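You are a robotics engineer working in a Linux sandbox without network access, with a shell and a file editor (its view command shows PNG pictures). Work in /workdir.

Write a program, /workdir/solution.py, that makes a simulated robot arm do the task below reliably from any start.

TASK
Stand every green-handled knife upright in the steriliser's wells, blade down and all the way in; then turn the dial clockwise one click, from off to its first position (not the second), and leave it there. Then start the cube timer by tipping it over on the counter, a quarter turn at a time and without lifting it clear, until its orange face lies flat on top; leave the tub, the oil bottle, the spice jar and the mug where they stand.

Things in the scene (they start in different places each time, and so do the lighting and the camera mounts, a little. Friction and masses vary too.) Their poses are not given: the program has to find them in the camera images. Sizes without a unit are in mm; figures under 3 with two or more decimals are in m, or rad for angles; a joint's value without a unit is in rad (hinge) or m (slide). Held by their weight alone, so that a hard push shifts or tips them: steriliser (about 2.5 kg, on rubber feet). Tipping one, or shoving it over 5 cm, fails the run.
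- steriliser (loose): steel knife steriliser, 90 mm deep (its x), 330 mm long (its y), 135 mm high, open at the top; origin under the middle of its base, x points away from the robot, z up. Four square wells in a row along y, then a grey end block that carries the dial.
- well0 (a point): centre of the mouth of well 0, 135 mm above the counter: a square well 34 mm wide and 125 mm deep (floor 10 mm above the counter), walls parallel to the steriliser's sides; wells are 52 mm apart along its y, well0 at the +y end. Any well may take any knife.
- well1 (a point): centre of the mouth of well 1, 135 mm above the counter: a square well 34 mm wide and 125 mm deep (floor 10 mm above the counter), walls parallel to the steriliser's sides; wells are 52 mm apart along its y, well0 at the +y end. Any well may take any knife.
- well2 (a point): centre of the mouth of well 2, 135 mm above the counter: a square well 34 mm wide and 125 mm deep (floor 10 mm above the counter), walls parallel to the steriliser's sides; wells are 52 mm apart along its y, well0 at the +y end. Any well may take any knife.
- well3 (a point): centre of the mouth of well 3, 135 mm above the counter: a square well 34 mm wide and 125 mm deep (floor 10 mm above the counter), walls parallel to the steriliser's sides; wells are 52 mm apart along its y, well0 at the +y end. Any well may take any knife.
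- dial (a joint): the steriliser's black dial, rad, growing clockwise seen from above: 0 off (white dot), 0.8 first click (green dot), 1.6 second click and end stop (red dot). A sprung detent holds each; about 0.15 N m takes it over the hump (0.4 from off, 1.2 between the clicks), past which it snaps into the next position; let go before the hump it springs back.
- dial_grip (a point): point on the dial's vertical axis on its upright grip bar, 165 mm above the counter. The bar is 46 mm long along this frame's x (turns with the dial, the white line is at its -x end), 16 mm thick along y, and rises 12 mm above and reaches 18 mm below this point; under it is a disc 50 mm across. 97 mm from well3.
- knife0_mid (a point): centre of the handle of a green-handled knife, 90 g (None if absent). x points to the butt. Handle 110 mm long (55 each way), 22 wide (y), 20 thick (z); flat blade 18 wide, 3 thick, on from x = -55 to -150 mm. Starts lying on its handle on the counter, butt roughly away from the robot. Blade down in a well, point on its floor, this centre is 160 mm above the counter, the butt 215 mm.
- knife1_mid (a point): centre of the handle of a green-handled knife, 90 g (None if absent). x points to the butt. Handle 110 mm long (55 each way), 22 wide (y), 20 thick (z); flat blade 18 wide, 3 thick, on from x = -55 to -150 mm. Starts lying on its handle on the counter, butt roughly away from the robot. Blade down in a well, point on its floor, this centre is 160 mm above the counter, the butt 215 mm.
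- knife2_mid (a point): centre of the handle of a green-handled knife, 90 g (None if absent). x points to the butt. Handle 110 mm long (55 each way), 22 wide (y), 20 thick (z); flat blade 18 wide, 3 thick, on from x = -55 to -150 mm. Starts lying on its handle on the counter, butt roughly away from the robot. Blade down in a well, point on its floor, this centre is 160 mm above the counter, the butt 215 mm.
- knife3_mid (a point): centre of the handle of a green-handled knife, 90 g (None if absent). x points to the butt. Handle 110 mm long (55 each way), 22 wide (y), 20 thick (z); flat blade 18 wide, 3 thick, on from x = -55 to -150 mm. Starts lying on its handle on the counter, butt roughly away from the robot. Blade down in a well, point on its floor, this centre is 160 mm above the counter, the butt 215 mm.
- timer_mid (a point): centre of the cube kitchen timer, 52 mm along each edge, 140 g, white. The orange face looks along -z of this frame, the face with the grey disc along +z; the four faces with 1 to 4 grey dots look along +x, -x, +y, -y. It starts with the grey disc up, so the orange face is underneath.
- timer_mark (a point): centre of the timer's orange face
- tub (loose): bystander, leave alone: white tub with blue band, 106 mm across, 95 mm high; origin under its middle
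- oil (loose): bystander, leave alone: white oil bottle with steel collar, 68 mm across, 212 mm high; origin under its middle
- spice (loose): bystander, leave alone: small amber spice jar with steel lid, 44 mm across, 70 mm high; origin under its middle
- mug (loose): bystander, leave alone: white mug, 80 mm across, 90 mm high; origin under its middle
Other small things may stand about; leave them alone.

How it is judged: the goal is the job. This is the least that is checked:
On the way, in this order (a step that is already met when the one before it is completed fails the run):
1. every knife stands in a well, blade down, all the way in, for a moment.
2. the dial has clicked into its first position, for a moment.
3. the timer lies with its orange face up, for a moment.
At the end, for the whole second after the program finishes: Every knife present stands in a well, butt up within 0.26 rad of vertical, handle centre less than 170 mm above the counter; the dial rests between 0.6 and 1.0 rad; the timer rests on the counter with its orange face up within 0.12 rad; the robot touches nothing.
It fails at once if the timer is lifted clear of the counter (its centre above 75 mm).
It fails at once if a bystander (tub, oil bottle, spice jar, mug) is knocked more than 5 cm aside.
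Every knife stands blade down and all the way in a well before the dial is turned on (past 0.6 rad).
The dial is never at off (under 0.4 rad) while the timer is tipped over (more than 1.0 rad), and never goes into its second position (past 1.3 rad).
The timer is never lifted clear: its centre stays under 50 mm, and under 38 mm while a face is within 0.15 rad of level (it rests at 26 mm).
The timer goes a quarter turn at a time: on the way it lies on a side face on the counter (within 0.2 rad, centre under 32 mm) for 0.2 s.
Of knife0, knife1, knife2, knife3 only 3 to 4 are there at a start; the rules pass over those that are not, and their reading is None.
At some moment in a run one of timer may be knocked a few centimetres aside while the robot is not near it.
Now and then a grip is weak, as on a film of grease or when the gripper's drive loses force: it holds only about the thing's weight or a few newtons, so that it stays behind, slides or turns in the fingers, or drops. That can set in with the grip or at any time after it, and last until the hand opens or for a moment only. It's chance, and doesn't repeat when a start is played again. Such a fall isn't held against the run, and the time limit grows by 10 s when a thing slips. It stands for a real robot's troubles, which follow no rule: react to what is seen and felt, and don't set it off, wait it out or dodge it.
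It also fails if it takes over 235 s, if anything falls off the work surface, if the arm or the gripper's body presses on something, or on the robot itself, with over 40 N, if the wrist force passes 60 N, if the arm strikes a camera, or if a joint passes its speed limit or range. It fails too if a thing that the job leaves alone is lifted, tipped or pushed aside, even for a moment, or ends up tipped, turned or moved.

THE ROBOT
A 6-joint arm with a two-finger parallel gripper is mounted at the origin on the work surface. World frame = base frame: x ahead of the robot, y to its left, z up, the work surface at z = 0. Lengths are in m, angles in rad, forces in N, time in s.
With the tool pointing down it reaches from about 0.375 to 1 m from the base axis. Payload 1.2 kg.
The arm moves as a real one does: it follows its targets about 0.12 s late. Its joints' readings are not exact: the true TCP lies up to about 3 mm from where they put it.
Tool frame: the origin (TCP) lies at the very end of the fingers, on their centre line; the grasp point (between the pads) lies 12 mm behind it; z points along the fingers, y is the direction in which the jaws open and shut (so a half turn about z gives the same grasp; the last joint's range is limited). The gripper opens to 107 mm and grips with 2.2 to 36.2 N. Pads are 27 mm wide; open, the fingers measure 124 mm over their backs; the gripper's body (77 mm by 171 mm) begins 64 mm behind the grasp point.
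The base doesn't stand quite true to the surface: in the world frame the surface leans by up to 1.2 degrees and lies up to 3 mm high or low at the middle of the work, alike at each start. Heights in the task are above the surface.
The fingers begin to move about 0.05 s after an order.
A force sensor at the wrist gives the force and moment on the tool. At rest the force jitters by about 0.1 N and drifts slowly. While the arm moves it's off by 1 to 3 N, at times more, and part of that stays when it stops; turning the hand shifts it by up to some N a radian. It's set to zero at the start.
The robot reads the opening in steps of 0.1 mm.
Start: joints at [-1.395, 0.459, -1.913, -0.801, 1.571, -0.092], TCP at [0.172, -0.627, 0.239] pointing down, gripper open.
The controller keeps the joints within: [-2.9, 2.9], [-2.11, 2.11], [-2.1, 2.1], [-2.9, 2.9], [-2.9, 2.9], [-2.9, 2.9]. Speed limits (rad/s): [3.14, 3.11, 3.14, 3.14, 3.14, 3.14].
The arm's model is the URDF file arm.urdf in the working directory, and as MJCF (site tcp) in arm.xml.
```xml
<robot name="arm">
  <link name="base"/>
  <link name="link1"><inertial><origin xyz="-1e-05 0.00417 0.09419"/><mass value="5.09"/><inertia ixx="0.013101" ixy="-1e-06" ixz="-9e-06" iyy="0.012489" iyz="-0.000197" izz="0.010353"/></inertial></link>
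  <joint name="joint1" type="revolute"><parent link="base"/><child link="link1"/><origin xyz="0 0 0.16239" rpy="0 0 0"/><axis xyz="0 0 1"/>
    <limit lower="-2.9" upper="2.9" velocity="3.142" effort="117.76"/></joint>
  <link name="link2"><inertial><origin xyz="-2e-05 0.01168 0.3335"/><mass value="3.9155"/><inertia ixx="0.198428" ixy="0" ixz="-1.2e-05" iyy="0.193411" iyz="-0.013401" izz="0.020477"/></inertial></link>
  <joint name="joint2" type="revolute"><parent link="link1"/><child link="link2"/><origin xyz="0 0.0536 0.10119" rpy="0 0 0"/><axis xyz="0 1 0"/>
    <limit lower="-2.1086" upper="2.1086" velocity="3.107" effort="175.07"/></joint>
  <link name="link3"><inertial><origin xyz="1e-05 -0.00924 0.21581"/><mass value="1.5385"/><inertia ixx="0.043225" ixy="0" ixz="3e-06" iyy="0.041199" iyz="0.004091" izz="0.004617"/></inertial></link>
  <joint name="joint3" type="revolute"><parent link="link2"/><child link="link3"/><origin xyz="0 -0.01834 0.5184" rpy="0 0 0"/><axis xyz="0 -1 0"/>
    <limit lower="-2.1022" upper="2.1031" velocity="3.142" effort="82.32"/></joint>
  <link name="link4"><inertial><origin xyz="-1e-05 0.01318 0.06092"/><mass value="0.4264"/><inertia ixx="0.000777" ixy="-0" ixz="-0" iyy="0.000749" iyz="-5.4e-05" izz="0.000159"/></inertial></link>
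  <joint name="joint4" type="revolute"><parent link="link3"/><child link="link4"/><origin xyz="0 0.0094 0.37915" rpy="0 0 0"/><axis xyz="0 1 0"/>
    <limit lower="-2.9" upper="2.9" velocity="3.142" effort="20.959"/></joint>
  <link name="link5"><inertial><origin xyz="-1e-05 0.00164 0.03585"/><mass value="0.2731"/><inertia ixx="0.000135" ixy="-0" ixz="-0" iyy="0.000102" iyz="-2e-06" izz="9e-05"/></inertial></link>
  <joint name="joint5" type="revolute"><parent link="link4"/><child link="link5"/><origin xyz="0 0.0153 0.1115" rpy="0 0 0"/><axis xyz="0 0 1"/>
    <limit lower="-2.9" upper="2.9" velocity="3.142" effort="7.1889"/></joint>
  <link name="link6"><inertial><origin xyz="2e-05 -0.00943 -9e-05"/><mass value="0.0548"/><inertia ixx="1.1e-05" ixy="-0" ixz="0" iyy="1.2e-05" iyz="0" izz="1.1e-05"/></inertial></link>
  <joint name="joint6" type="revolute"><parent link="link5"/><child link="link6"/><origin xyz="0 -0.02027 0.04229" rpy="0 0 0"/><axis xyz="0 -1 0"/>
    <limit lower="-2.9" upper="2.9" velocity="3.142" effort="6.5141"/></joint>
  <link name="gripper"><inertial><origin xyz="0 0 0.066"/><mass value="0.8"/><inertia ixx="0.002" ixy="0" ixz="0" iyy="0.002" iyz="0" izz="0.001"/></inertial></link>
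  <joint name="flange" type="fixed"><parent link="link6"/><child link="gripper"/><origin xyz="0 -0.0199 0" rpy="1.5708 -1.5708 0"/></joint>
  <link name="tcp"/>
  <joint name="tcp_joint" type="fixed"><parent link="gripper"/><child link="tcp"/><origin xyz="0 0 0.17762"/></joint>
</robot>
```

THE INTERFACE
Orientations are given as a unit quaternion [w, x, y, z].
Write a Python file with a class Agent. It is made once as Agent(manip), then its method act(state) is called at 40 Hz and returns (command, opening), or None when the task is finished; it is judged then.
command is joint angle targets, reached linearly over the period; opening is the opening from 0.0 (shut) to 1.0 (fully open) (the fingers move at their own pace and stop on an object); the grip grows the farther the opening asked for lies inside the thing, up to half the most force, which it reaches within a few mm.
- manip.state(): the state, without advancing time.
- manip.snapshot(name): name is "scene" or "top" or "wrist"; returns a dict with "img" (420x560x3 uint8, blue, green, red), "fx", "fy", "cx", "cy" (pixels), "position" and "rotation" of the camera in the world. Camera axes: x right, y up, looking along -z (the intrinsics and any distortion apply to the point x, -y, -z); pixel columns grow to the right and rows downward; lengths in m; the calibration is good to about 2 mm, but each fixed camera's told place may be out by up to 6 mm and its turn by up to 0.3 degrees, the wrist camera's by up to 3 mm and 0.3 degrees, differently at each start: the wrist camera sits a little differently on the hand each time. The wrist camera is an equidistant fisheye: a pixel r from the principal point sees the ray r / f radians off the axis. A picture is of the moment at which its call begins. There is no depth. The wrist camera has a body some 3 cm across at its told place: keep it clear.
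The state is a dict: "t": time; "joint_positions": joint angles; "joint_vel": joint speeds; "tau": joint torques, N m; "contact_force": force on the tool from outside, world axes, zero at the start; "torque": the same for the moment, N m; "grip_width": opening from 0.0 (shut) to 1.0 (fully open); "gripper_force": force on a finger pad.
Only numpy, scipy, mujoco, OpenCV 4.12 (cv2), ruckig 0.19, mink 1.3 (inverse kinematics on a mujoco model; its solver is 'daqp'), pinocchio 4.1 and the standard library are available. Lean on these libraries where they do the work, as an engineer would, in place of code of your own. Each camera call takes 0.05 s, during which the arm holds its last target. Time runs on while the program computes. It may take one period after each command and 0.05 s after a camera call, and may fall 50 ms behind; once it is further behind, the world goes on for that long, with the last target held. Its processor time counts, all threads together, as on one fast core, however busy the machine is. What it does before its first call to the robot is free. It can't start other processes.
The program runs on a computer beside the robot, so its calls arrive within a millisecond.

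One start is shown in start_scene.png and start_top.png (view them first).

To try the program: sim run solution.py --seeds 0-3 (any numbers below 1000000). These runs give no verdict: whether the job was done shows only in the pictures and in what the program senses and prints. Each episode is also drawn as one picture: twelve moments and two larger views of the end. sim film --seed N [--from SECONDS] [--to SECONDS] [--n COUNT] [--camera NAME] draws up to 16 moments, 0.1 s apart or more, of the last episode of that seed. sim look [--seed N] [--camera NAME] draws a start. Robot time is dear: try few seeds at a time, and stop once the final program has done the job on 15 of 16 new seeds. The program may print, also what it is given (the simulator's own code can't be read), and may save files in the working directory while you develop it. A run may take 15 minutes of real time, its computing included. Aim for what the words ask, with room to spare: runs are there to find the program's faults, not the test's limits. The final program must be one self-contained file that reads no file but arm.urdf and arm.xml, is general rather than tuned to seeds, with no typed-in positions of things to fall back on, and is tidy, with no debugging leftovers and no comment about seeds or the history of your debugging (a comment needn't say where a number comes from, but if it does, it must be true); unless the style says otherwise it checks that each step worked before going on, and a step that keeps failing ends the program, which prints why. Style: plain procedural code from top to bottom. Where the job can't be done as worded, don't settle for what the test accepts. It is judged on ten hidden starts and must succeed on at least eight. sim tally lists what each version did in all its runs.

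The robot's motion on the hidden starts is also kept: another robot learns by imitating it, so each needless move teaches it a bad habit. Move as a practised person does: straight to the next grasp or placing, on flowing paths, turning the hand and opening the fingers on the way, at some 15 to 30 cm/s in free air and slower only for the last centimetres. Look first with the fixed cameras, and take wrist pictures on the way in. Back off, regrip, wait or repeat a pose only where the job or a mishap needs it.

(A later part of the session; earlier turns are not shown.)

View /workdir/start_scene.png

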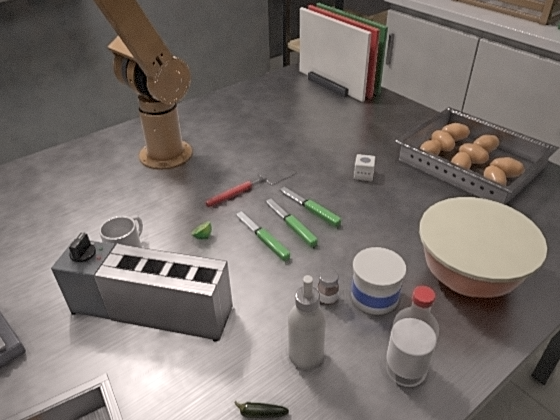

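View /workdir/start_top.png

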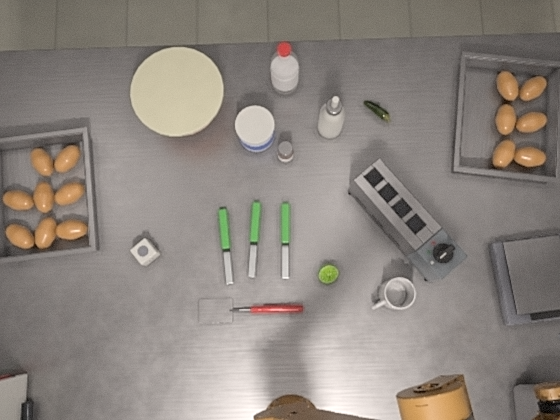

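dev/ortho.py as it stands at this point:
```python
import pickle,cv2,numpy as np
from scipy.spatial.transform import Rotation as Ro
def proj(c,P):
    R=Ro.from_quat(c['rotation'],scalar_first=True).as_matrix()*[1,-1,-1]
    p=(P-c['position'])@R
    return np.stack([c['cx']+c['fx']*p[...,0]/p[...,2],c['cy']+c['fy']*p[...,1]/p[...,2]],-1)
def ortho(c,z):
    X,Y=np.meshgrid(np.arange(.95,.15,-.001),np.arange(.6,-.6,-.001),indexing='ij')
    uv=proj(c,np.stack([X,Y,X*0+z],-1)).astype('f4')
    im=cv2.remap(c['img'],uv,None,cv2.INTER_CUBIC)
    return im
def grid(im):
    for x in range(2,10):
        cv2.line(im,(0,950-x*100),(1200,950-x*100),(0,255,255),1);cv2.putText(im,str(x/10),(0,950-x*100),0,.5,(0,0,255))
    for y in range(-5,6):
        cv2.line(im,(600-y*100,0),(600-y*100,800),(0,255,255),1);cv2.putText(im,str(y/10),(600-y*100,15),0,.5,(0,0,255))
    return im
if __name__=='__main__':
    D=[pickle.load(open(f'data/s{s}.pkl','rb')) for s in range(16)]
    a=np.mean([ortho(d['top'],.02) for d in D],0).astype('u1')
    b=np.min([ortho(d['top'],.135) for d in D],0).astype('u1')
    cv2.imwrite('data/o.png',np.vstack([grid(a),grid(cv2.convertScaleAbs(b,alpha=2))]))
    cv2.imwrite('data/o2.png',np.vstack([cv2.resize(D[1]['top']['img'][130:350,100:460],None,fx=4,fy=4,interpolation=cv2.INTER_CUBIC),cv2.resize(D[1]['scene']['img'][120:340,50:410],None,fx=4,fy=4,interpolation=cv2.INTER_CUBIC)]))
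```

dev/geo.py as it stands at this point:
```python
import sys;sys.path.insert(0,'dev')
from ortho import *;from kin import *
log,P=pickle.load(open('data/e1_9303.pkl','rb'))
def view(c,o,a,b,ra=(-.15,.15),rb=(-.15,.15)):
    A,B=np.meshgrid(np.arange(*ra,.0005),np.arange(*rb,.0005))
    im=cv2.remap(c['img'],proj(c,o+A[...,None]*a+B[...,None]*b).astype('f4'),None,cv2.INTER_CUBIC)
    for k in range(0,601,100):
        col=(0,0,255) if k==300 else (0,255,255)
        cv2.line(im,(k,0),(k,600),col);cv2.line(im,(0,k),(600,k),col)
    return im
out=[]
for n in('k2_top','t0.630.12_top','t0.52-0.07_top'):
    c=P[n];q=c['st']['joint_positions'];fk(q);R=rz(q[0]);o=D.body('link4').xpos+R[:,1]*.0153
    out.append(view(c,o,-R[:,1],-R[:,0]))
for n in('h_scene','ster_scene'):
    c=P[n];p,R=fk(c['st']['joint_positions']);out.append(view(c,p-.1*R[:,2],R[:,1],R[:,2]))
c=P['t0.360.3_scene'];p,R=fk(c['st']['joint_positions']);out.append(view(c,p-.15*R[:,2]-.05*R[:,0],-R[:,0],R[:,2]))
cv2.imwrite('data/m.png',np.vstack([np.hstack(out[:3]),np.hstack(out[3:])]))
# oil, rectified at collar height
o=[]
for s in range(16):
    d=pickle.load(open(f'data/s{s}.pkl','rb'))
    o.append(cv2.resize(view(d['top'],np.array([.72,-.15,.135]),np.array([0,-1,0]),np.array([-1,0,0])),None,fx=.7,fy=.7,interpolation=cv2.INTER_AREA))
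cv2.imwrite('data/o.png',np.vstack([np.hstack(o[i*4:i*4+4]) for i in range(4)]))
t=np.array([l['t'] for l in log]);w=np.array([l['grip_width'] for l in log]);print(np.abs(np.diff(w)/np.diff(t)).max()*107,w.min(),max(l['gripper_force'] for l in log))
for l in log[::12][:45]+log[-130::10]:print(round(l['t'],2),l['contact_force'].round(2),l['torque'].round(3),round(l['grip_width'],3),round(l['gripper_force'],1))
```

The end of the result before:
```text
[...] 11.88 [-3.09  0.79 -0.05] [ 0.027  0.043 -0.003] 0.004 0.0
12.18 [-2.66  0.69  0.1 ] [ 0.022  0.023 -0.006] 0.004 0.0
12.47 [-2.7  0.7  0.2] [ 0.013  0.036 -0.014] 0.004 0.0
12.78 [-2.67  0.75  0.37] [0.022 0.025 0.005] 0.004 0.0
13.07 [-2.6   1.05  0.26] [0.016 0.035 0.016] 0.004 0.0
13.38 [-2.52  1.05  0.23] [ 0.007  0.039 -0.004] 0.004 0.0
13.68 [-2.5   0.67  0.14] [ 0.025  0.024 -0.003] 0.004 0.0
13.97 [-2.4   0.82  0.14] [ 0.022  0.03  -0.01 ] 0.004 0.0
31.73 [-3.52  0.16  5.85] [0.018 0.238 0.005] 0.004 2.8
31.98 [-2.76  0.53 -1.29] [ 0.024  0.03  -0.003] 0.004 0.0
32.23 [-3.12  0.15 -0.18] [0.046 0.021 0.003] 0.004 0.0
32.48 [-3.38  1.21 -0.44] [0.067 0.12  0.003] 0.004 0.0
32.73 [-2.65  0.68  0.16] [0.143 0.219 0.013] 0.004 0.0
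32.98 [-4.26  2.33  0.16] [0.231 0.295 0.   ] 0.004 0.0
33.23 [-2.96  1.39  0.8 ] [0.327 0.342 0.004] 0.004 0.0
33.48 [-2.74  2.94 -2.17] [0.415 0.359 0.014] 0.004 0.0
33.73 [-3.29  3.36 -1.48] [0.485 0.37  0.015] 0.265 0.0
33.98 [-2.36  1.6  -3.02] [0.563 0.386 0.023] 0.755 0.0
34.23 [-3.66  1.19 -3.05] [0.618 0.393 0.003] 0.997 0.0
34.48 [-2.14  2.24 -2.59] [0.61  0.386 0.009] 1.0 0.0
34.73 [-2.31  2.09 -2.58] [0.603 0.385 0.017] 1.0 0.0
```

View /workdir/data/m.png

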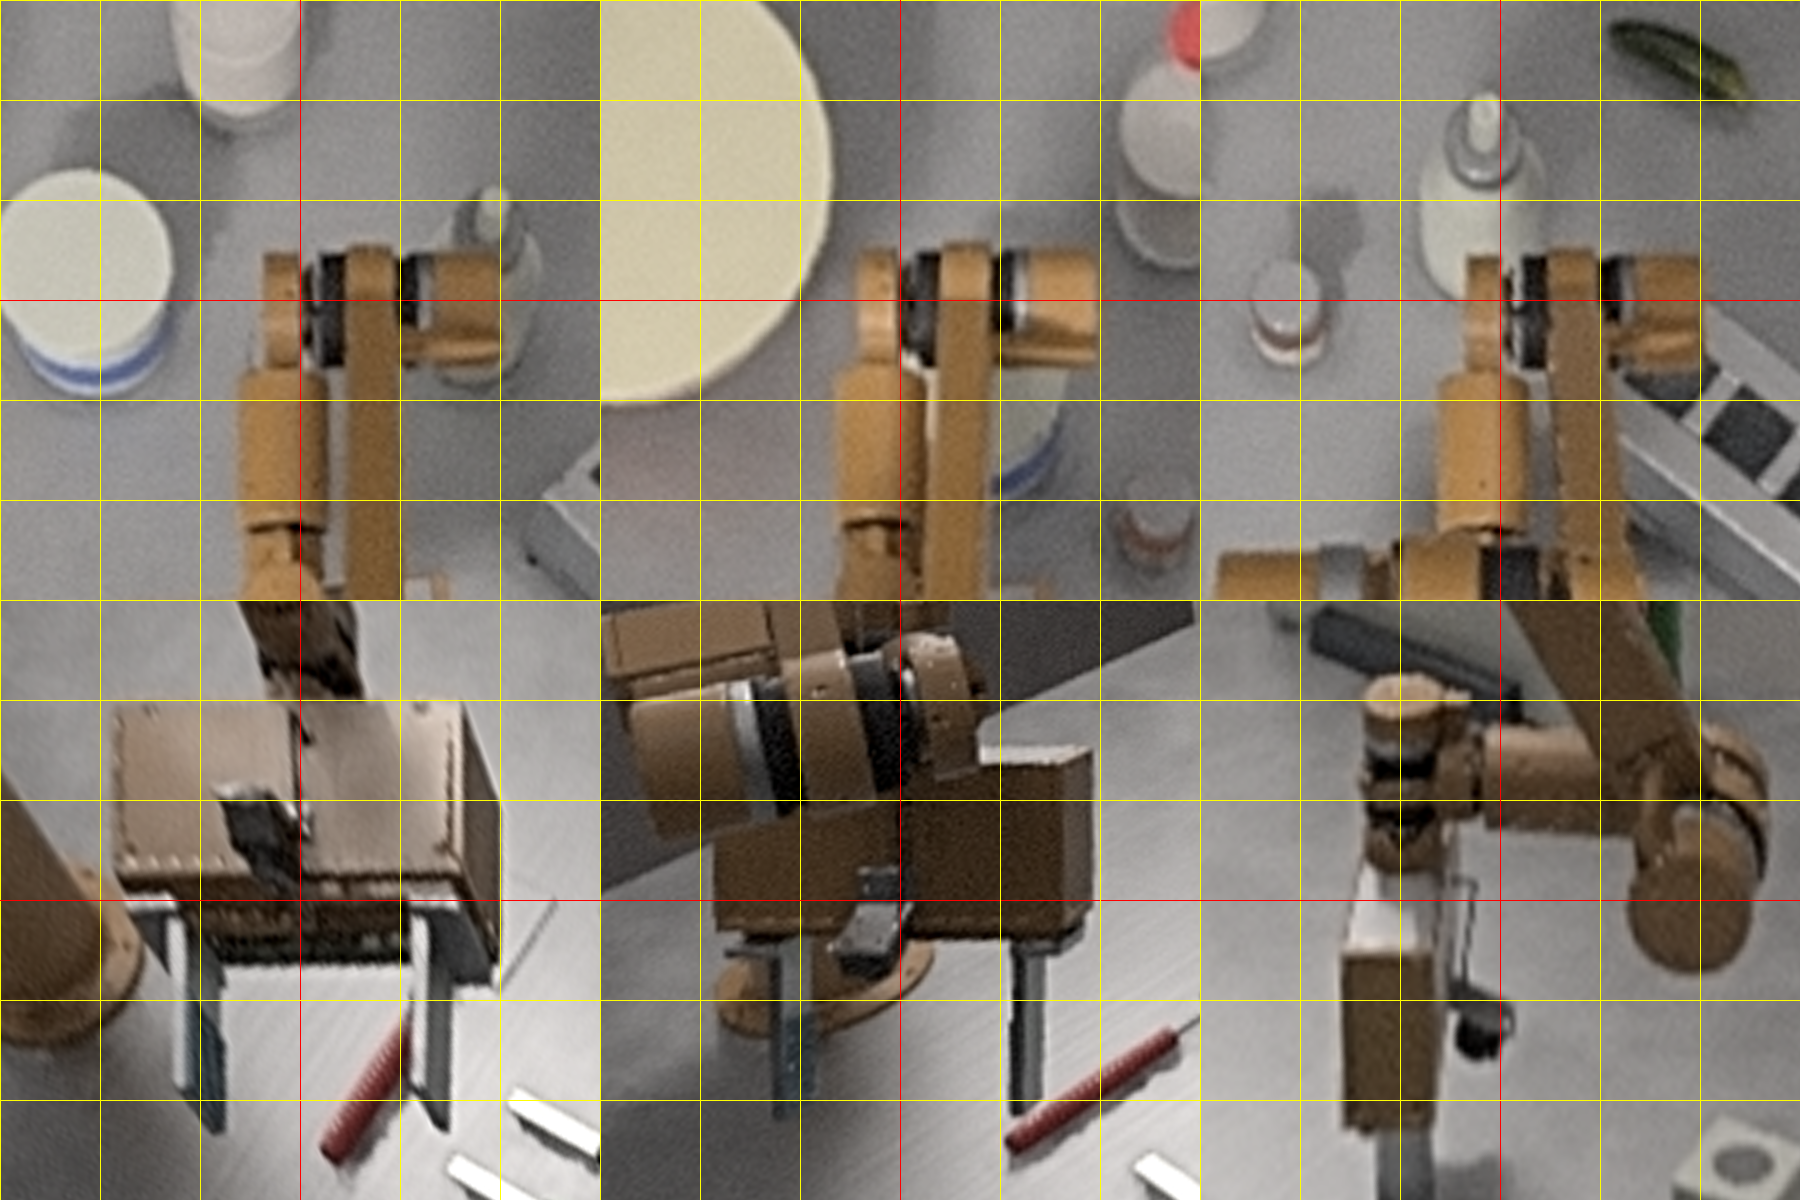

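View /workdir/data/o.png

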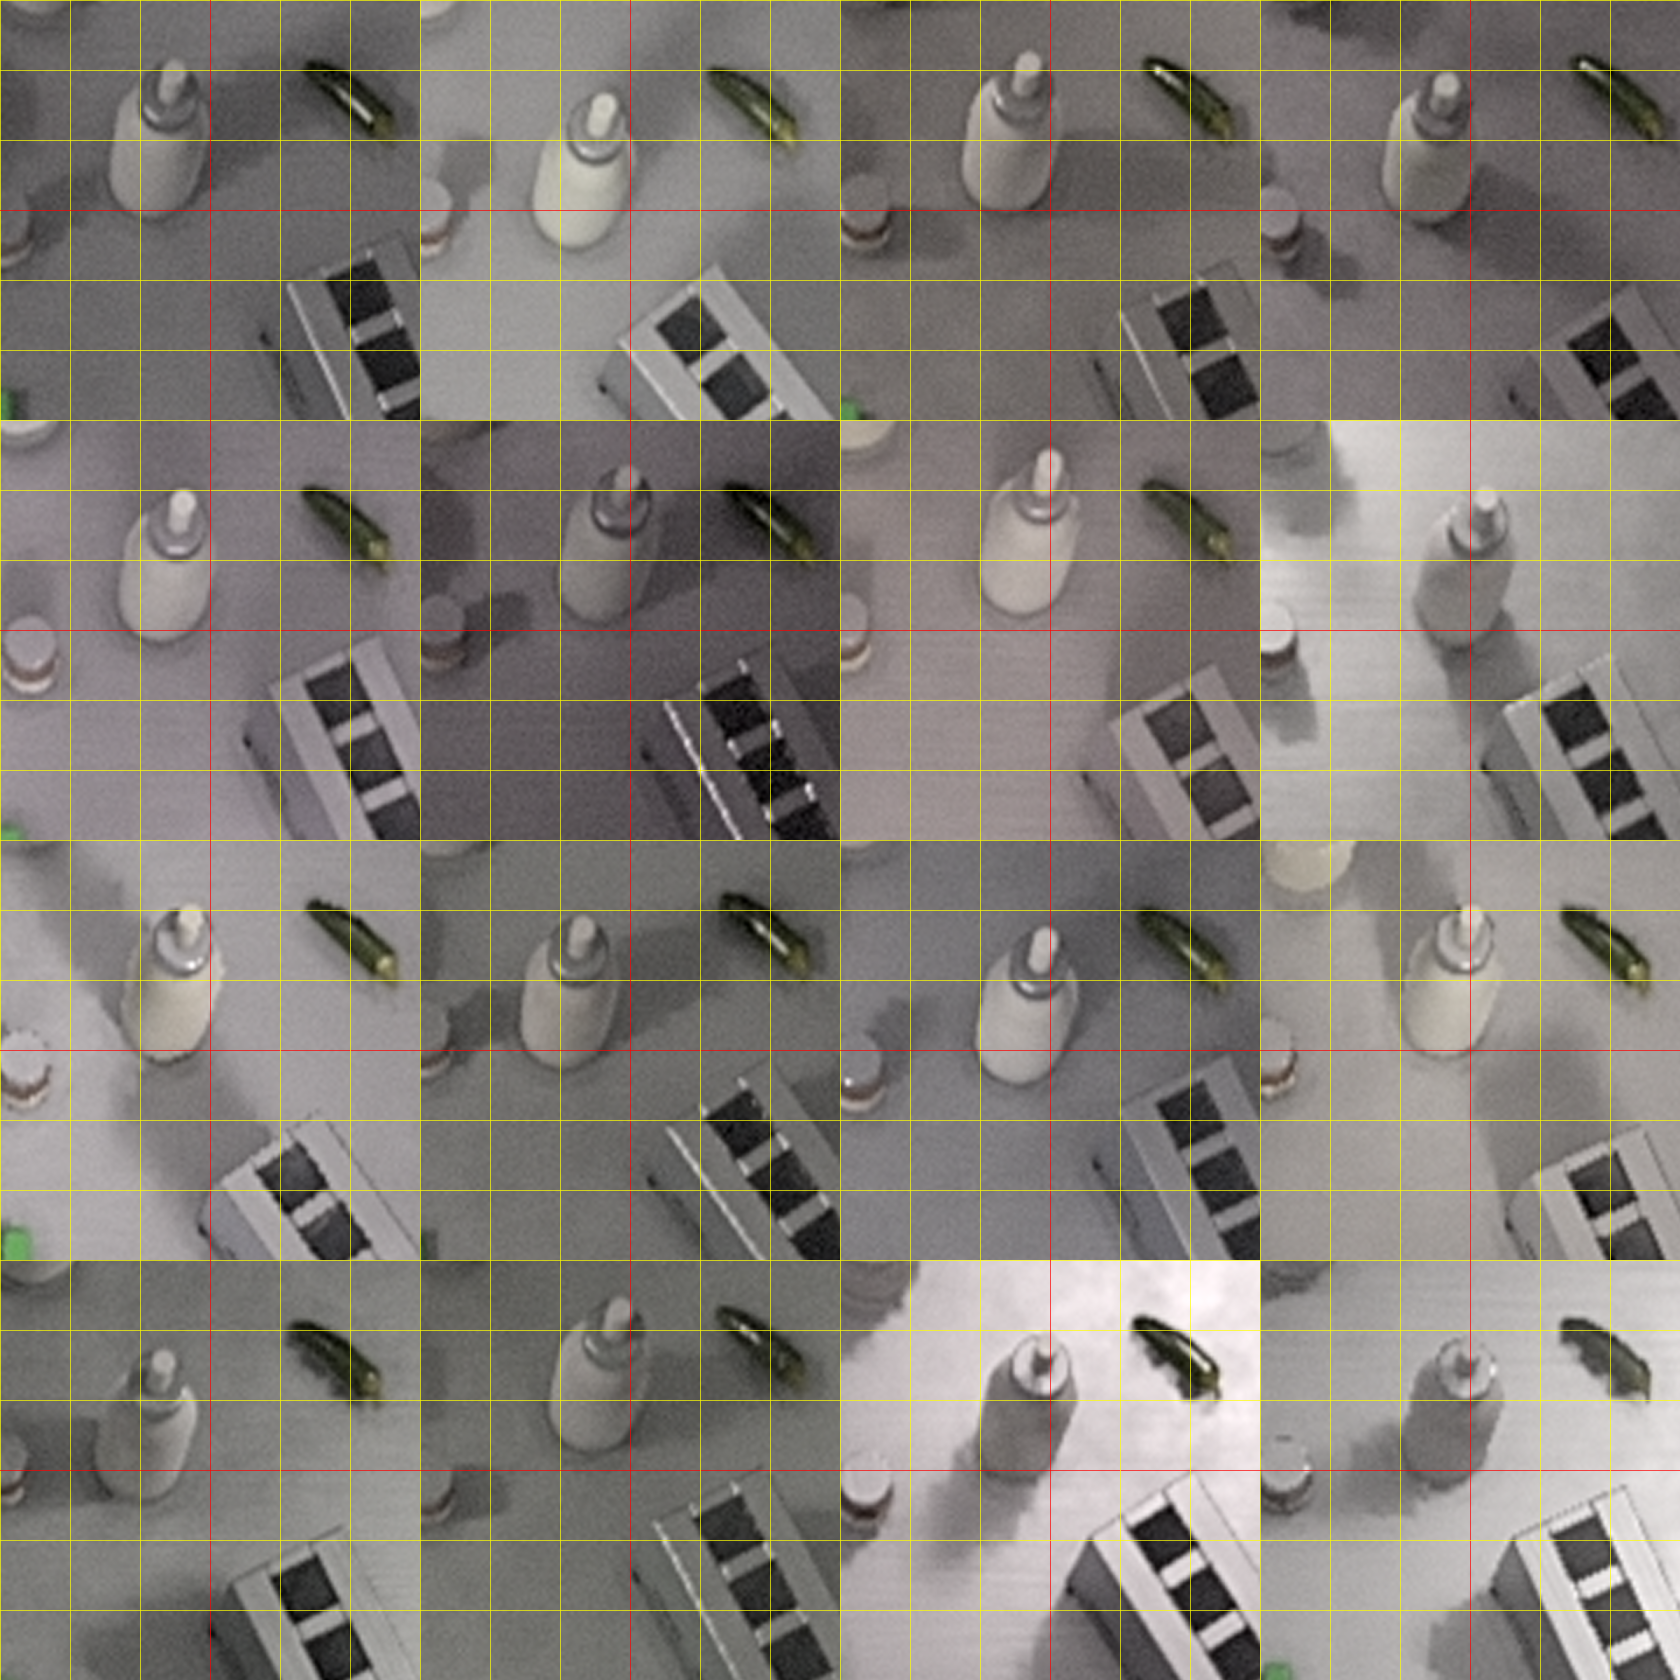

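```bash
cd /workdir; mkdir -p parts; cat > parts/a_head.py <<'E'
"""Stand the knives in the steriliser, turn its dial one click, tip the timer over twice.

Poses are 4x4 matrices in the counter's frame (z = 0 on the counter); units are m, rad, N, s.
Whatever moves the robot is a generator that yields one command per control period.
The job itself is do_job(), at the end of the file.
"""
from collections import deque
from itertools import product
from types import SimpleNamespace

import cv2
import mujoco
import numpy as np
from scipy.optimize import least_squares, linear_sum_assignment
from scipy.spatial.transform import Rotation

cv2.setNumThreads(1)


class Failure(Exception):
    """A step cannot be done; the message says why."""


# ---------------------------------------------------------------- poses

X, Y, Z = np.eye(3)


def pose(position=(0, 0, 0), rotation=np.eye(3)):
    frame = np.eye(4)
    frame[:3, :3], frame[:3, 3] = rotation, position
    return frame


def turn(rotation_vector):
    return pose(rotation=cv2.Rodrigues(np.array(rotation_vector, float))[0])


def level_pose(position, yaw):
    return pose(position) @ turn(yaw * Z)


def heading(vector):
    return np.arctan2(vector[1], vector[0])


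def unit(vectors):
    return vectors / (np.linalg.norm(vectors, axis=-1, keepdims=True) + 1e-12)


def wrap(angle):
    return (angle + np.pi) % (2 * np.pi) - np.pi


def transform(frame, points):
    return np.asarray(points) @ frame[:3, :3].T + frame[:3, 3]


def circle(radius, count, height=0.0):
    angles = np.arange(count) * 2 * np.pi / count
    return np.c_[radius * np.cos(angles), radius * np.sin(angles), np.full(count, height)]


# ---------------------------------------------------------------- sizes of things

# The steriliser's frame here lies on the counter under the middle of the row of wells.
WELL_Y = (0.078, 0.026, -0.026, -0.078)
MOUTH_Z, WELL_HALF = 0.135, 0.017
DIAL_Y, DIAL_TOP, DIAL_GRIP_Z, DIAL_BAR, DIAL_CLICK = -0.175, 0.177, 0.167, 0.016, 0.8
STERILISER_BOX = np.array([[-0.045, -0.22, 0], [0.045, -0.22, 0], [0.045, 0.11, 0], [-0.045, 0.11, 0]])

# A knife's frame lies at the centre of its handle, x towards the butt.
BUTT_X, GREEN_END_X, SHOULDER_X, POINT_X = 0.055, -0.047, -0.055, -0.150
HANDLE_WIDTH, HANDLE_THICK, BLADE_WIDTH = 0.022, 0.020, 0.018
SEATED_Z = 0.160

CUBE_HALF = 0.026
OIL_PARTS = ((0.034, 0.01, 0.13), (0.020, 0.155, 0.175), (0.008, 0.18, 0.212))  # radius, from, to


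# ---------------------------------------------------------------- kinematics

MODEL = mujoco.MjModel.from_xml_path("arm.xml")
DATA = mujoco.MjData(MODEL)
# How the base stands on the counter, measured by touching the counter with the fingertips.
BASE = turn(-0.0198 * X) @ pose(-0.0024 * Z)
BASE_INVERSE = np.linalg.inv(BASE)
JOINT_RANGE = np.array([2.9, 2.1, 2.1, 2.9, 2.9, 2.9])
FULL_OPENING, PAD_DEPTH, PAD_HALF = 0.107, 0.012, 0.0135

LINKS = MODEL.body_pos[1:]
SHOULDER_HEIGHT, UPPER_ARM, FOREARM = LINKS[0, 2] + LINKS[1, 2], LINKS[2, 2], LINKS[3, 2]
SIDE_OFFSET, WRIST_LINK = LINKS[1:5, 1].sum(), LINKS[4, 2] + LINKS[5, 2]
TOOL_LENGTH = MODEL.site("tcp").pos[2] - LINKS[5, 1] - LINKS[6, 1]
FLANGE = Rotation.from_quat(MODEL.body("gripper").quat, scalar_first=True).as_matrix()


def tool_pose(joints):
    DATA.qpos[:] = joints
    mujoco.mj_kinematics(MODEL, DATA)
    return BASE @ pose(DATA.site_xpos[0], DATA.site_xmat[0].reshape(3, 3))


def solve_joints(tool, margin=0.02):
    """Joint angles for a tool pose, or None if it is out of reach.

    The closed form pins the branch: elbow up and wrist folded under (joint 5 negative).
    On the branch the arm starts on, the elbow cannot bend enough for work this near the base.
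    """
    tool = BASE_INVERSE @ tool
    wrist = tool[:3, 3] - TOOL_LENGTH * tool[:3, 2]
    out = np.sqrt(max(wrist[0] ** 2 + wrist[1] ** 2 - SIDE_OFFSET ** 2, 0))
    swing = heading(wrist) - np.arctan2(SIDE_OFFSET, out)
    rest = turn(-swing * Z)[:3, :3] @ tool[:3, :3] @ FLANGE.T
    pitch, bend, spin = Rotation.from_matrix(rest).as_euler("YZY") + (np.pi, 0, np.pi)
    out -= WRIST_LINK * np.sin(pitch)
    up = wrist[2] - SHOULDER_HEIGHT - WRIST_LINK * np.cos(pitch)
    stretch = (out ** 2 + up ** 2 - UPPER_ARM ** 2 - FOREARM ** 2) / (2 * UPPER_ARM * FOREARM)
    if abs(stretch) > 1 - margin:
        return None
    elbow = np.arccos(stretch)
    shoulder = np.arctan2(out, up) - np.arctan2(FOREARM * np.sin(elbow), UPPER_ARM + FOREARM * stretch)
    joints = wrap(np.array([swing, shoulder, -elbow, pitch - shoulder - elbow, -bend, -spin]))
    return joints if np.all(np.abs(joints) < JOINT_RANGE - margin) else None


def grasp_frame(point, lean):
    """Tool pose that holds `point` from above with the jaws along y, fingers leaning towards +x."""
    return pose(point) @ turn((np.pi - lean) * Y) @ pose(PAD_DEPTH * Z)


E
cat > parts/b_vision.py <<'E'
# ---------------------------------------------------------------- cameras

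def make_view(shot, fisheye):
    axes = Rotation.from_quat(shot["rotation"], scalar_first=True).as_matrix() * (1, -1, -1)
    frame = BASE @ pose(shot["position"], axes)
    colour = cv2.GaussianBlur(shot["img"].astype(np.float32), (0, 0), 0.7)
    return SimpleNamespace(
        colour=colour, light=np.log(cv2.cvtColor(colour, cv2.COLOR_BGR2GRAY) + 10),
        position=frame[:3, 3], axes=frame[:3, :3], fisheye=fisheye,
        focal=np.array([shot["fx"], shot["fy"]]), centre=np.array([shot["cx"], shot["cy"]]))


def project(view, points):
    x, y, z = view.axes.T @ (points - view.position).reshape(-1, 3).T
    radius = np.sqrt(x * x + y * y) + 1e-9
    scale = np.arctan2(radius, z) / radius if view.fisheye else 1 / z
    pixels = np.c_[x * scale, y * scale] * view.focal + view.centre
    return pixels.reshape(*points.shape[:-1], 2)


def sight_lines(view, pixels):
    flat = (pixels - view.centre) / view.focal
    radius = np.linalg.norm(flat, axis=1) + 1e-9
    depth = radius / np.tan(radius) if view.fisheye else np.ones_like(radius)
    return unit(np.c_[flat, depth]) @ view.axes.T


def onto_plane(view, lines, point, normal=Z):
    return view.position + lines * ((point - view.position) @ normal / (lines @ normal))[:, None]


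def sample(image, pixels):
    table = pixels.reshape(len(pixels), -1, 2).astype(np.float32)
    values = cv2.remap(image, table, None, cv2.INTER_LINEAR, borderMode=cv2.BORDER_REPLICATE)
    return values.reshape(pixels.shape[:-1] + image.shape[2:])


def edge_contrast(view, edges, reach):
    """Step in log brightness (right side less left) across each piece of 3D polylines."""
    pixels = project(view, edges)
    middle = (pixels[..., 1:, :] + pixels[..., :-1, :]) / 2
    across = unit(np.diff(pixels, axis=-2))[..., ::-1] * (-reach, reach)
    return sample(view.light, middle + across) - sample(view.light, middle - across)


def place(points, places):
    """Copies of a model's points, one for each row (x, y, z, yaw) of `places`."""
    turns = Rotation.from_rotvec(places[:, 3:] * Z).as_matrix()
    moved = points.reshape(-1, 3) @ turns.transpose(0, 2, 1) + places[:, None, :3]
    return moved.reshape(len(places), *points.shape)


def best_place(score, start, steps, counts):
    """The best (x, y, z, yaw), with its score, on a grid of `counts` steps each way from `start`."""
    offsets = np.meshgrid(*[np.arange(-n, n + 1) * step for step, n in zip(steps, counts)])
    places = start + np.stack(offsets, -1).reshape(-1, 4)
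    scores = score(places)
    return places[scores.argmax()], scores.max()


def polish_place(score, start, steps):
    for shrink in (1, 1, 0.6, 0.6, 0.3, 0.3, 0.15):
        start, value = best_place(score, start, np.multiply(steps, shrink), np.sign(steps))
    return start, value


def square_edges(half, centre, pieces):
    corners = np.array([[1, 1, 0], [-1, 1, 0], [-1, -1, 0], [1, -1, 0]]) * half + centre
    return np.linspace(corners, np.roll(corners, -1, 0), pieces + 1, axis=1)


# A plan of the counter within the arm's reach: rows along x, columns along y.
CELL = 0.003
PLAN = np.stack(np.meshgrid(np.arange(0.1, 1, CELL), np.arange(-0.7, 0.7, CELL), 0, indexing="ij"), -1)[:, :, 0]


def plan_pixels(points):
    return (points - PLAN[0, 0])[..., 1::-1] / CELL


def rectify(view, image, height):
    """The picture as a plan of the counter, true for whatever is at the given height."""
    corners = PLAN[[0, 0, -1, -1], [0, -1, -1, 0]]
    mapping = cv2.getPerspectiveTransform(
        np.float32(project(view, corners + height * Z)), np.float32(plan_pixels(corners)))
    return cv2.warpPerspective(image, mapping, PLAN.shape[1::-1], borderMode=cv2.BORDER_REPLICATE)


def plan_peaks(response, count):
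    peaks = response == cv2.dilate(response, np.ones((11, 11)))
    return PLAN[peaks][np.argsort(-response[peaks])[:count]]


def plan_mask(outline):
    blank = np.zeros(PLAN.shape[:2], np.uint8)
    return cv2.fillConvexPoly(blank, np.int32(plan_pixels(outline).round()), 1) > 0


# ---------------------------------------------------------------- finding the steriliser

WELL_EDGES = np.concatenate([square_edges(WELL_HALF + 0.001, (0, y, MOUTH_Z), 4) for y in WELL_Y])


def well_score(view, reach):
    return lambda places: np.tanh(edge_contrast(view, place(WELL_EDGES, places), reach) / 0.4).mean((1, 2))


def find_steriliser(top):
    """Four dark squares in a row, seen from above."""
    light = rectify(top, top.light, MOUTH_Z)
    darkness = cv2.morphologyEx(light, cv2.MORPH_BLACKHAT, np.ones((19, 19)))
    spots = plan_peaks(cv2.GaussianBlur(cv2.erode(darkness, np.ones((5, 5))), (0, 0), 3), 60)
    places = []
    for first, last in product(spots, spots):
        middle, outward = (first + last) / 2, (first - last)[[1, 0, 2]] * (1, -1, 0)
        if abs(np.linalg.norm(outward) - np.ptp(WELL_Y)) < 0.012 and outward @ middle > 0:
            places.append([*middle, heading(outward)])
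    if places:
        score = well_score(top, 1.5)
        start = places[score(np.array(places)).argmax()]
        found, quality = polish_place(score, start, (0.002, 0.002, 0, 0.02))
        if quality > 0.5:
            return level_pose(found[:3], found[3])
    raise Failure("the steriliser is not in the top camera's picture")


def refine_steriliser(wrist, steriliser):
    """The steriliser's pose from close by, or None if the wells are not seen well."""
    found = np.r_[steriliser[:3, 3], heading(steriliser[:, 0])]
    found, _ = best_place(well_score(wrist, 5), found, (0.003, 0.003, 0, 0), (7, 7, 0, 0))
    found, _ = polish_place(well_score(wrist, 3), found, (0.002, 0.002, 0, 0.015))
    found, quality = polish_place(well_score(wrist, 1.5), found, (0.0007, 0.0007, 0.0015, 0.005))
    return level_pose(found[:3], found[3]) if quality > 0.3 else None


def read_dial(wrist, steriliser):
    """The dial's angle, from the white line on its black bar."""
    angles = np.arange(-0.3, 1.9, 0.04)
    places = np.c_[np.tile((0, DIAL_Y, DIAL_TOP), (len(angles), 1)), -angles]
    strips = np.array([np.linspace((-0.008, y, 0), (-0.019, y, 0), 6) for y in (-0.005, 0, 0.005)])
    light = sample(wrist.light, project(wrist, transform(steriliser, place(strips, places)))).mean(2)
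    return angles[np.argmax(light[:, 1] - np.maximum(light[:, 0], light[:, 2]))]


# ---------------------------------------------------------------- finding the oil bottle

def bottle_score(view):
    def score(places):
        sideways = unit(np.cross(places[:, :3] - view.position, Z))[:, None]
        edges = np.stack([places[:, None, :3] + side * radius * sideways + np.linspace(low * Z, high * Z, 3)
                          for radius, low, high in OIL_PARTS for side in (-1, 1)], 1)
        return np.tanh(np.abs(edge_contrast(view, edges, 1.2).mean(2)) / 0.15).mean(1)
    return score


# ---------------------------------------------------------------- finding knives

HANDLE_ROUNDING = 0.003
HANDLE_CORE = np.array(list(product(
    (GREEN_END_X + HANDLE_ROUNDING, BUTT_X - HANDLE_ROUNDING),
    np.array([-1, 1]) * (HANDLE_WIDTH / 2 - HANDLE_ROUNDING),
    np.array([-1, 1]) * (HANDLE_THICK / 2 - HANDLE_ROUNDING))))


def green_outlines(view):
    """For each patch of handle green, the lines of sight to its outline."""
    blue, green, red = cv2.split(view.colour)
    excess = green - np.maximum(red, blue)
    mask = (excess > 0.2 * green) & (excess > 12) & (red - blue < 0.8 * excess)
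    contours, _ = cv2.findContours(mask.astype(np.uint8), cv2.RETR_EXTERNAL, cv2.CHAIN_APPROX_NONE)
    smallest = 400 if view.fisheye else 60
    return [sight_lines(view, contour[:, 0]) for contour in contours if cv2.contourArea(contour) > smallest]


def tangent_planes(lines):
    """Outward normals of planes through the camera that graze an outline all the way round."""
    middle = unit(lines.mean(0))
    flat = lines / (lines @ middle)[:, None] - middle
    long, short, _ = np.linalg.svd(flat, full_matrices=False)[2]
    directions = unit(circle(1, 32)[:, :2] @ [0.4 * long, short])
    return unit(directions - (directions @ flat.T).max(1)[:, None] * middle)


def fit_handle(sightings, guess, free):
    """Fit the handle to (view, outline) pairs; returns the knife's pose and the misfit.

    `free` picks which of the shifts (0-2) and turns (3-5) in the knife's frame may change.
    """
    planes = [(view.position, tangent_planes(lines)) for view, lines in sightings]

    def moved(values):
        change = np.zeros(6)
        change[list(free)] = values
        return guess @ pose(change[:3]) @ turn(change[3:] / BUTT_X)

    def gaps(values):
        corners = transform(moved(values), HANDLE_CORE)
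        return np.concatenate([((corners - eye) @ normals.T).max(0) + HANDLE_ROUNDING for eye, normals in planes])

    fit = least_squares(gaps, np.zeros(len(free)), method="lm", ftol=1e-4, max_nfev=150)
    return moved(fit.x), np.sqrt(np.mean(fit.fun ** 2))


def lying_guess(view, lines, height):
    points = onto_plane(view, lines, height * Z)
    middle = points.mean(0)
    along = np.linalg.svd(points - middle, full_matrices=False)[2][0]
    return level_pose(middle, heading(along * np.sign(along @ middle)))


def find_knives(top):
    """The knives as they lie at the start, butts away from the robot."""
    fits = [fit_handle([(top, lines)], lying_guess(top, lines, HANDLE_THICK / 2), (0, 1, 5))
            for lines in green_outlines(top)]
    return [knife for knife, misfit in fits if misfit < 0.004]


E
cat > dev/t1.py <<'E'
import pickle,time
exec(open('parts/a_head.py').read()+open('parts/b_vision.py').read())
np.set_printoptions(precision=4,suppress=True,linewidth=200)
pp=lambda T:np.r_[T[:3,3],heading(T[:,0]),np.arcsin(T[2,0])]
for s in range(16):
    d=pickle.load(open(f'data/s{s}.pkl','rb'));t=time.time();top=make_view(d['top'],0);sc=make_view(d['scene'],0)
    S=find_steriliser(top);t1=time.time()
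    q=well_score(top,1.5)(pp(S)[None,:4])
    fits=[fit_handle([(top, l)], lying_guess(top, l, .01), (0, 1, 5)) for l in green_outlines(top)]
    print(s,pp(S)[:4],q,np.array([f[1] for f in fits]),round(t1-t,3),round(time.time()-t1,3))
log,P=pickle.load(open('data/e1_9303.pkl','rb'))
top=make_view(P['start_top'],0);S=find_steriliser(top);print(pp(S))
for n in('mv2_wrist','ster_wrist'):
    t=time.time();w=make_view(P[n],1);S2=refine_steriliser(w,S);print(pp(S2),well_score(w,1.5)(pp(S2)[None,:4]),time.time()-t,read_dial(w,S2))
for k in find_knives(top):print(pp(k))
for n in('k_wrist','k2_wrist','t0.630.12_wrist','t0.52-0.07_wrist'):
    w=make_view(P[n],1);print(n)
    for l in green_outlines(w):
        t=time.time();k,m=fit_handle([(w,l)],lying_guess(w,l,.01),(0,1,5));k2,m2=fit_handle([(w,l)],k,(0,1,2,4,5));print(pp(k),round(m*1e3,2),pp(k2),round(m2*1e3,2),round(time.time()-t,3))
E
python dev/t1.py
```

```text
0 [ 0.5904 -0.2865  0.     -1.1494] [0.9812] [0.0019 0.0014 0.0015 0.0019] 0.075 0.01
1 [ 0.5722 -0.2389  0.     -0.9111] [0.9724] [0.0018 0.0015 0.0016] 0.071 0.011
2 [ 0.5704 -0.283   0.     -1.127 ] [0.9673] [0.0012 0.0019 0.0012 0.002 ] 0.067 0.009
3 [ 0.5536 -0.2854  0.     -1.0011] [0.9832] [0.0021 0.0017 0.001 ] 0.049 0.005
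4 [ 0.6039 -0.2728  0.     -1.1297] [0.9715] [0.0017 0.0015 0.0021] 0.046 0.005
5 [ 0.5964 -0.2604  0.     -1.0819] [0.9758] [0.0012 0.0016 0.0016] 0.046 0.005
6 [ 0.5835 -0.2794  0.     -1.0529] [0.9246] [0.0027 0.0026 0.003 ] 0.046 0.005
7 [ 0.5887 -0.259   0.     -1.0899] [0.9872] [0.0021 0.0021 0.0023] 0.068 0.009
8 [ 0.5653 -0.2518  0.     -0.9565] [0.9724] [0.0015 0.0018 0.0016 0.0014] 0.071 0.01
9 [ 0.6033 -0.2721  0.     -0.9535] [0.9747] [0.0016 0.0013 0.0014 0.0014] 0.068 0.006
10 [ 0.604  -0.2826  0.     -1.1131] [0.9685] [0.0011 0.0014 0.0013] 0.074 0.009
11 [ 0.5529 -0.2752  0.     -1.141 ] [0.9604] [0.0016 0.0014 0.0018 0.0015] 0.059 0.006
12 [ 0.5653 -0.2506  0.     -1.1069] [0.9948] [0.0012 0.0012 0.0015 0.001 ] 0.05 0.006
13 [ 0.609  -0.2547  0.     -1.0839] [0.9584] [0.0024 0.0031 0.0018] 0.046 0.005
14 [ 0.6067 -0.2707  0.     -1.0011] [0.9974] [0.0016 0.0015 0.0021] 0.061 0.011
15 [ 0.5938 -0.2626  0.     -1.136 ] [0.9818] [0.0024 0.0025 0.0025 0.0027] 0.084 0.018
[ 0.5722 -0.2389  0.     -0.9111  0.    ]
[ 0.577  -0.253   0.0012 -0.9096  0.    ] [0.4446] 0.014461755752563477 -0.22000000000000003
[ 0.5727 -0.2543 -0.0031 -0.9086  0.    ] [0.479] 0.013173103332519531 -0.18000000000000005
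[ 0.5183  0.2447  0.01   -0.0768  0.    ]
[ 0.5269  0.0057  0.01   -0.0302  0.    ]
[ 0.5383  0.0775  0.01   -0.0219  0.    ]
k_wrist
[ 0.5324 -0.0073  0.01   -0.0338  0.    ] 1.23 [ 0.5297 -0.0074  0.0183 -0.0347  0.0333] 0.58 0.003
[ 0.5445  0.065   0.01   -0.0238  0.    ] 1.19 [ 0.5426  0.0634  0.0163 -0.0203 -0.0121] 1.0 0.004
[ 0.5233  0.2315  0.01   -0.0899  0.    ] 1.3 [ 0.5214  0.2245  0.0186 -0.0602 -0.0335] 0.96 0.004
k2_wrist
[ 0.5452  0.0658  0.01   -0.0213  0.    ] 1.11 [ 0.5438  0.0655  0.011  -0.04    0.0863] 0.76 0.004
[0.5273 0.2283 0.01   0.0007 0.    ] 3.01 [ 0.5281  0.2296  0.0086  0.0247 -0.0254] 2.98 0.004
[ 0.533  -0.0064  0.01   -0.029   0.    ] 1.31 [ 0.5308 -0.0061  0.011  -0.0125  0.1868] 0.45 0.003
t0.630.12_wrist
[ 0.5264  0.2331  0.01   -0.0837  0.    ] 1.21 [ 0.5266  0.2311  0.013  -0.0867  0.0016] 1.01 0.003
[ 0.549   0.0668  0.01   -0.0278  0.    ] 0.83 [ 0.5499  0.0669  0.0102 -0.0464 -0.055 ] 0.79 0.003
[ 0.5424 -0.0061  0.01   -0.0425  0.    ] 2.65 [ 0.5441 -0.0139  0.0001 -0.1345 -0.1103] 0.67 0.003
t0.52-0.07_wrist
[ 0.5414  0.0649  0.01   -0.0235  0.    ] 1.18 [ 0.5449  0.0694  0.0036 -0.0483  0.0245] 0.66 0.003
[ 0.5305 -0.0061  0.01   -0.0306  0.    ] 0.67 [ 0.5322 -0.0052  0.0063 -0.0369  0.0205] 0.44 0.003
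```

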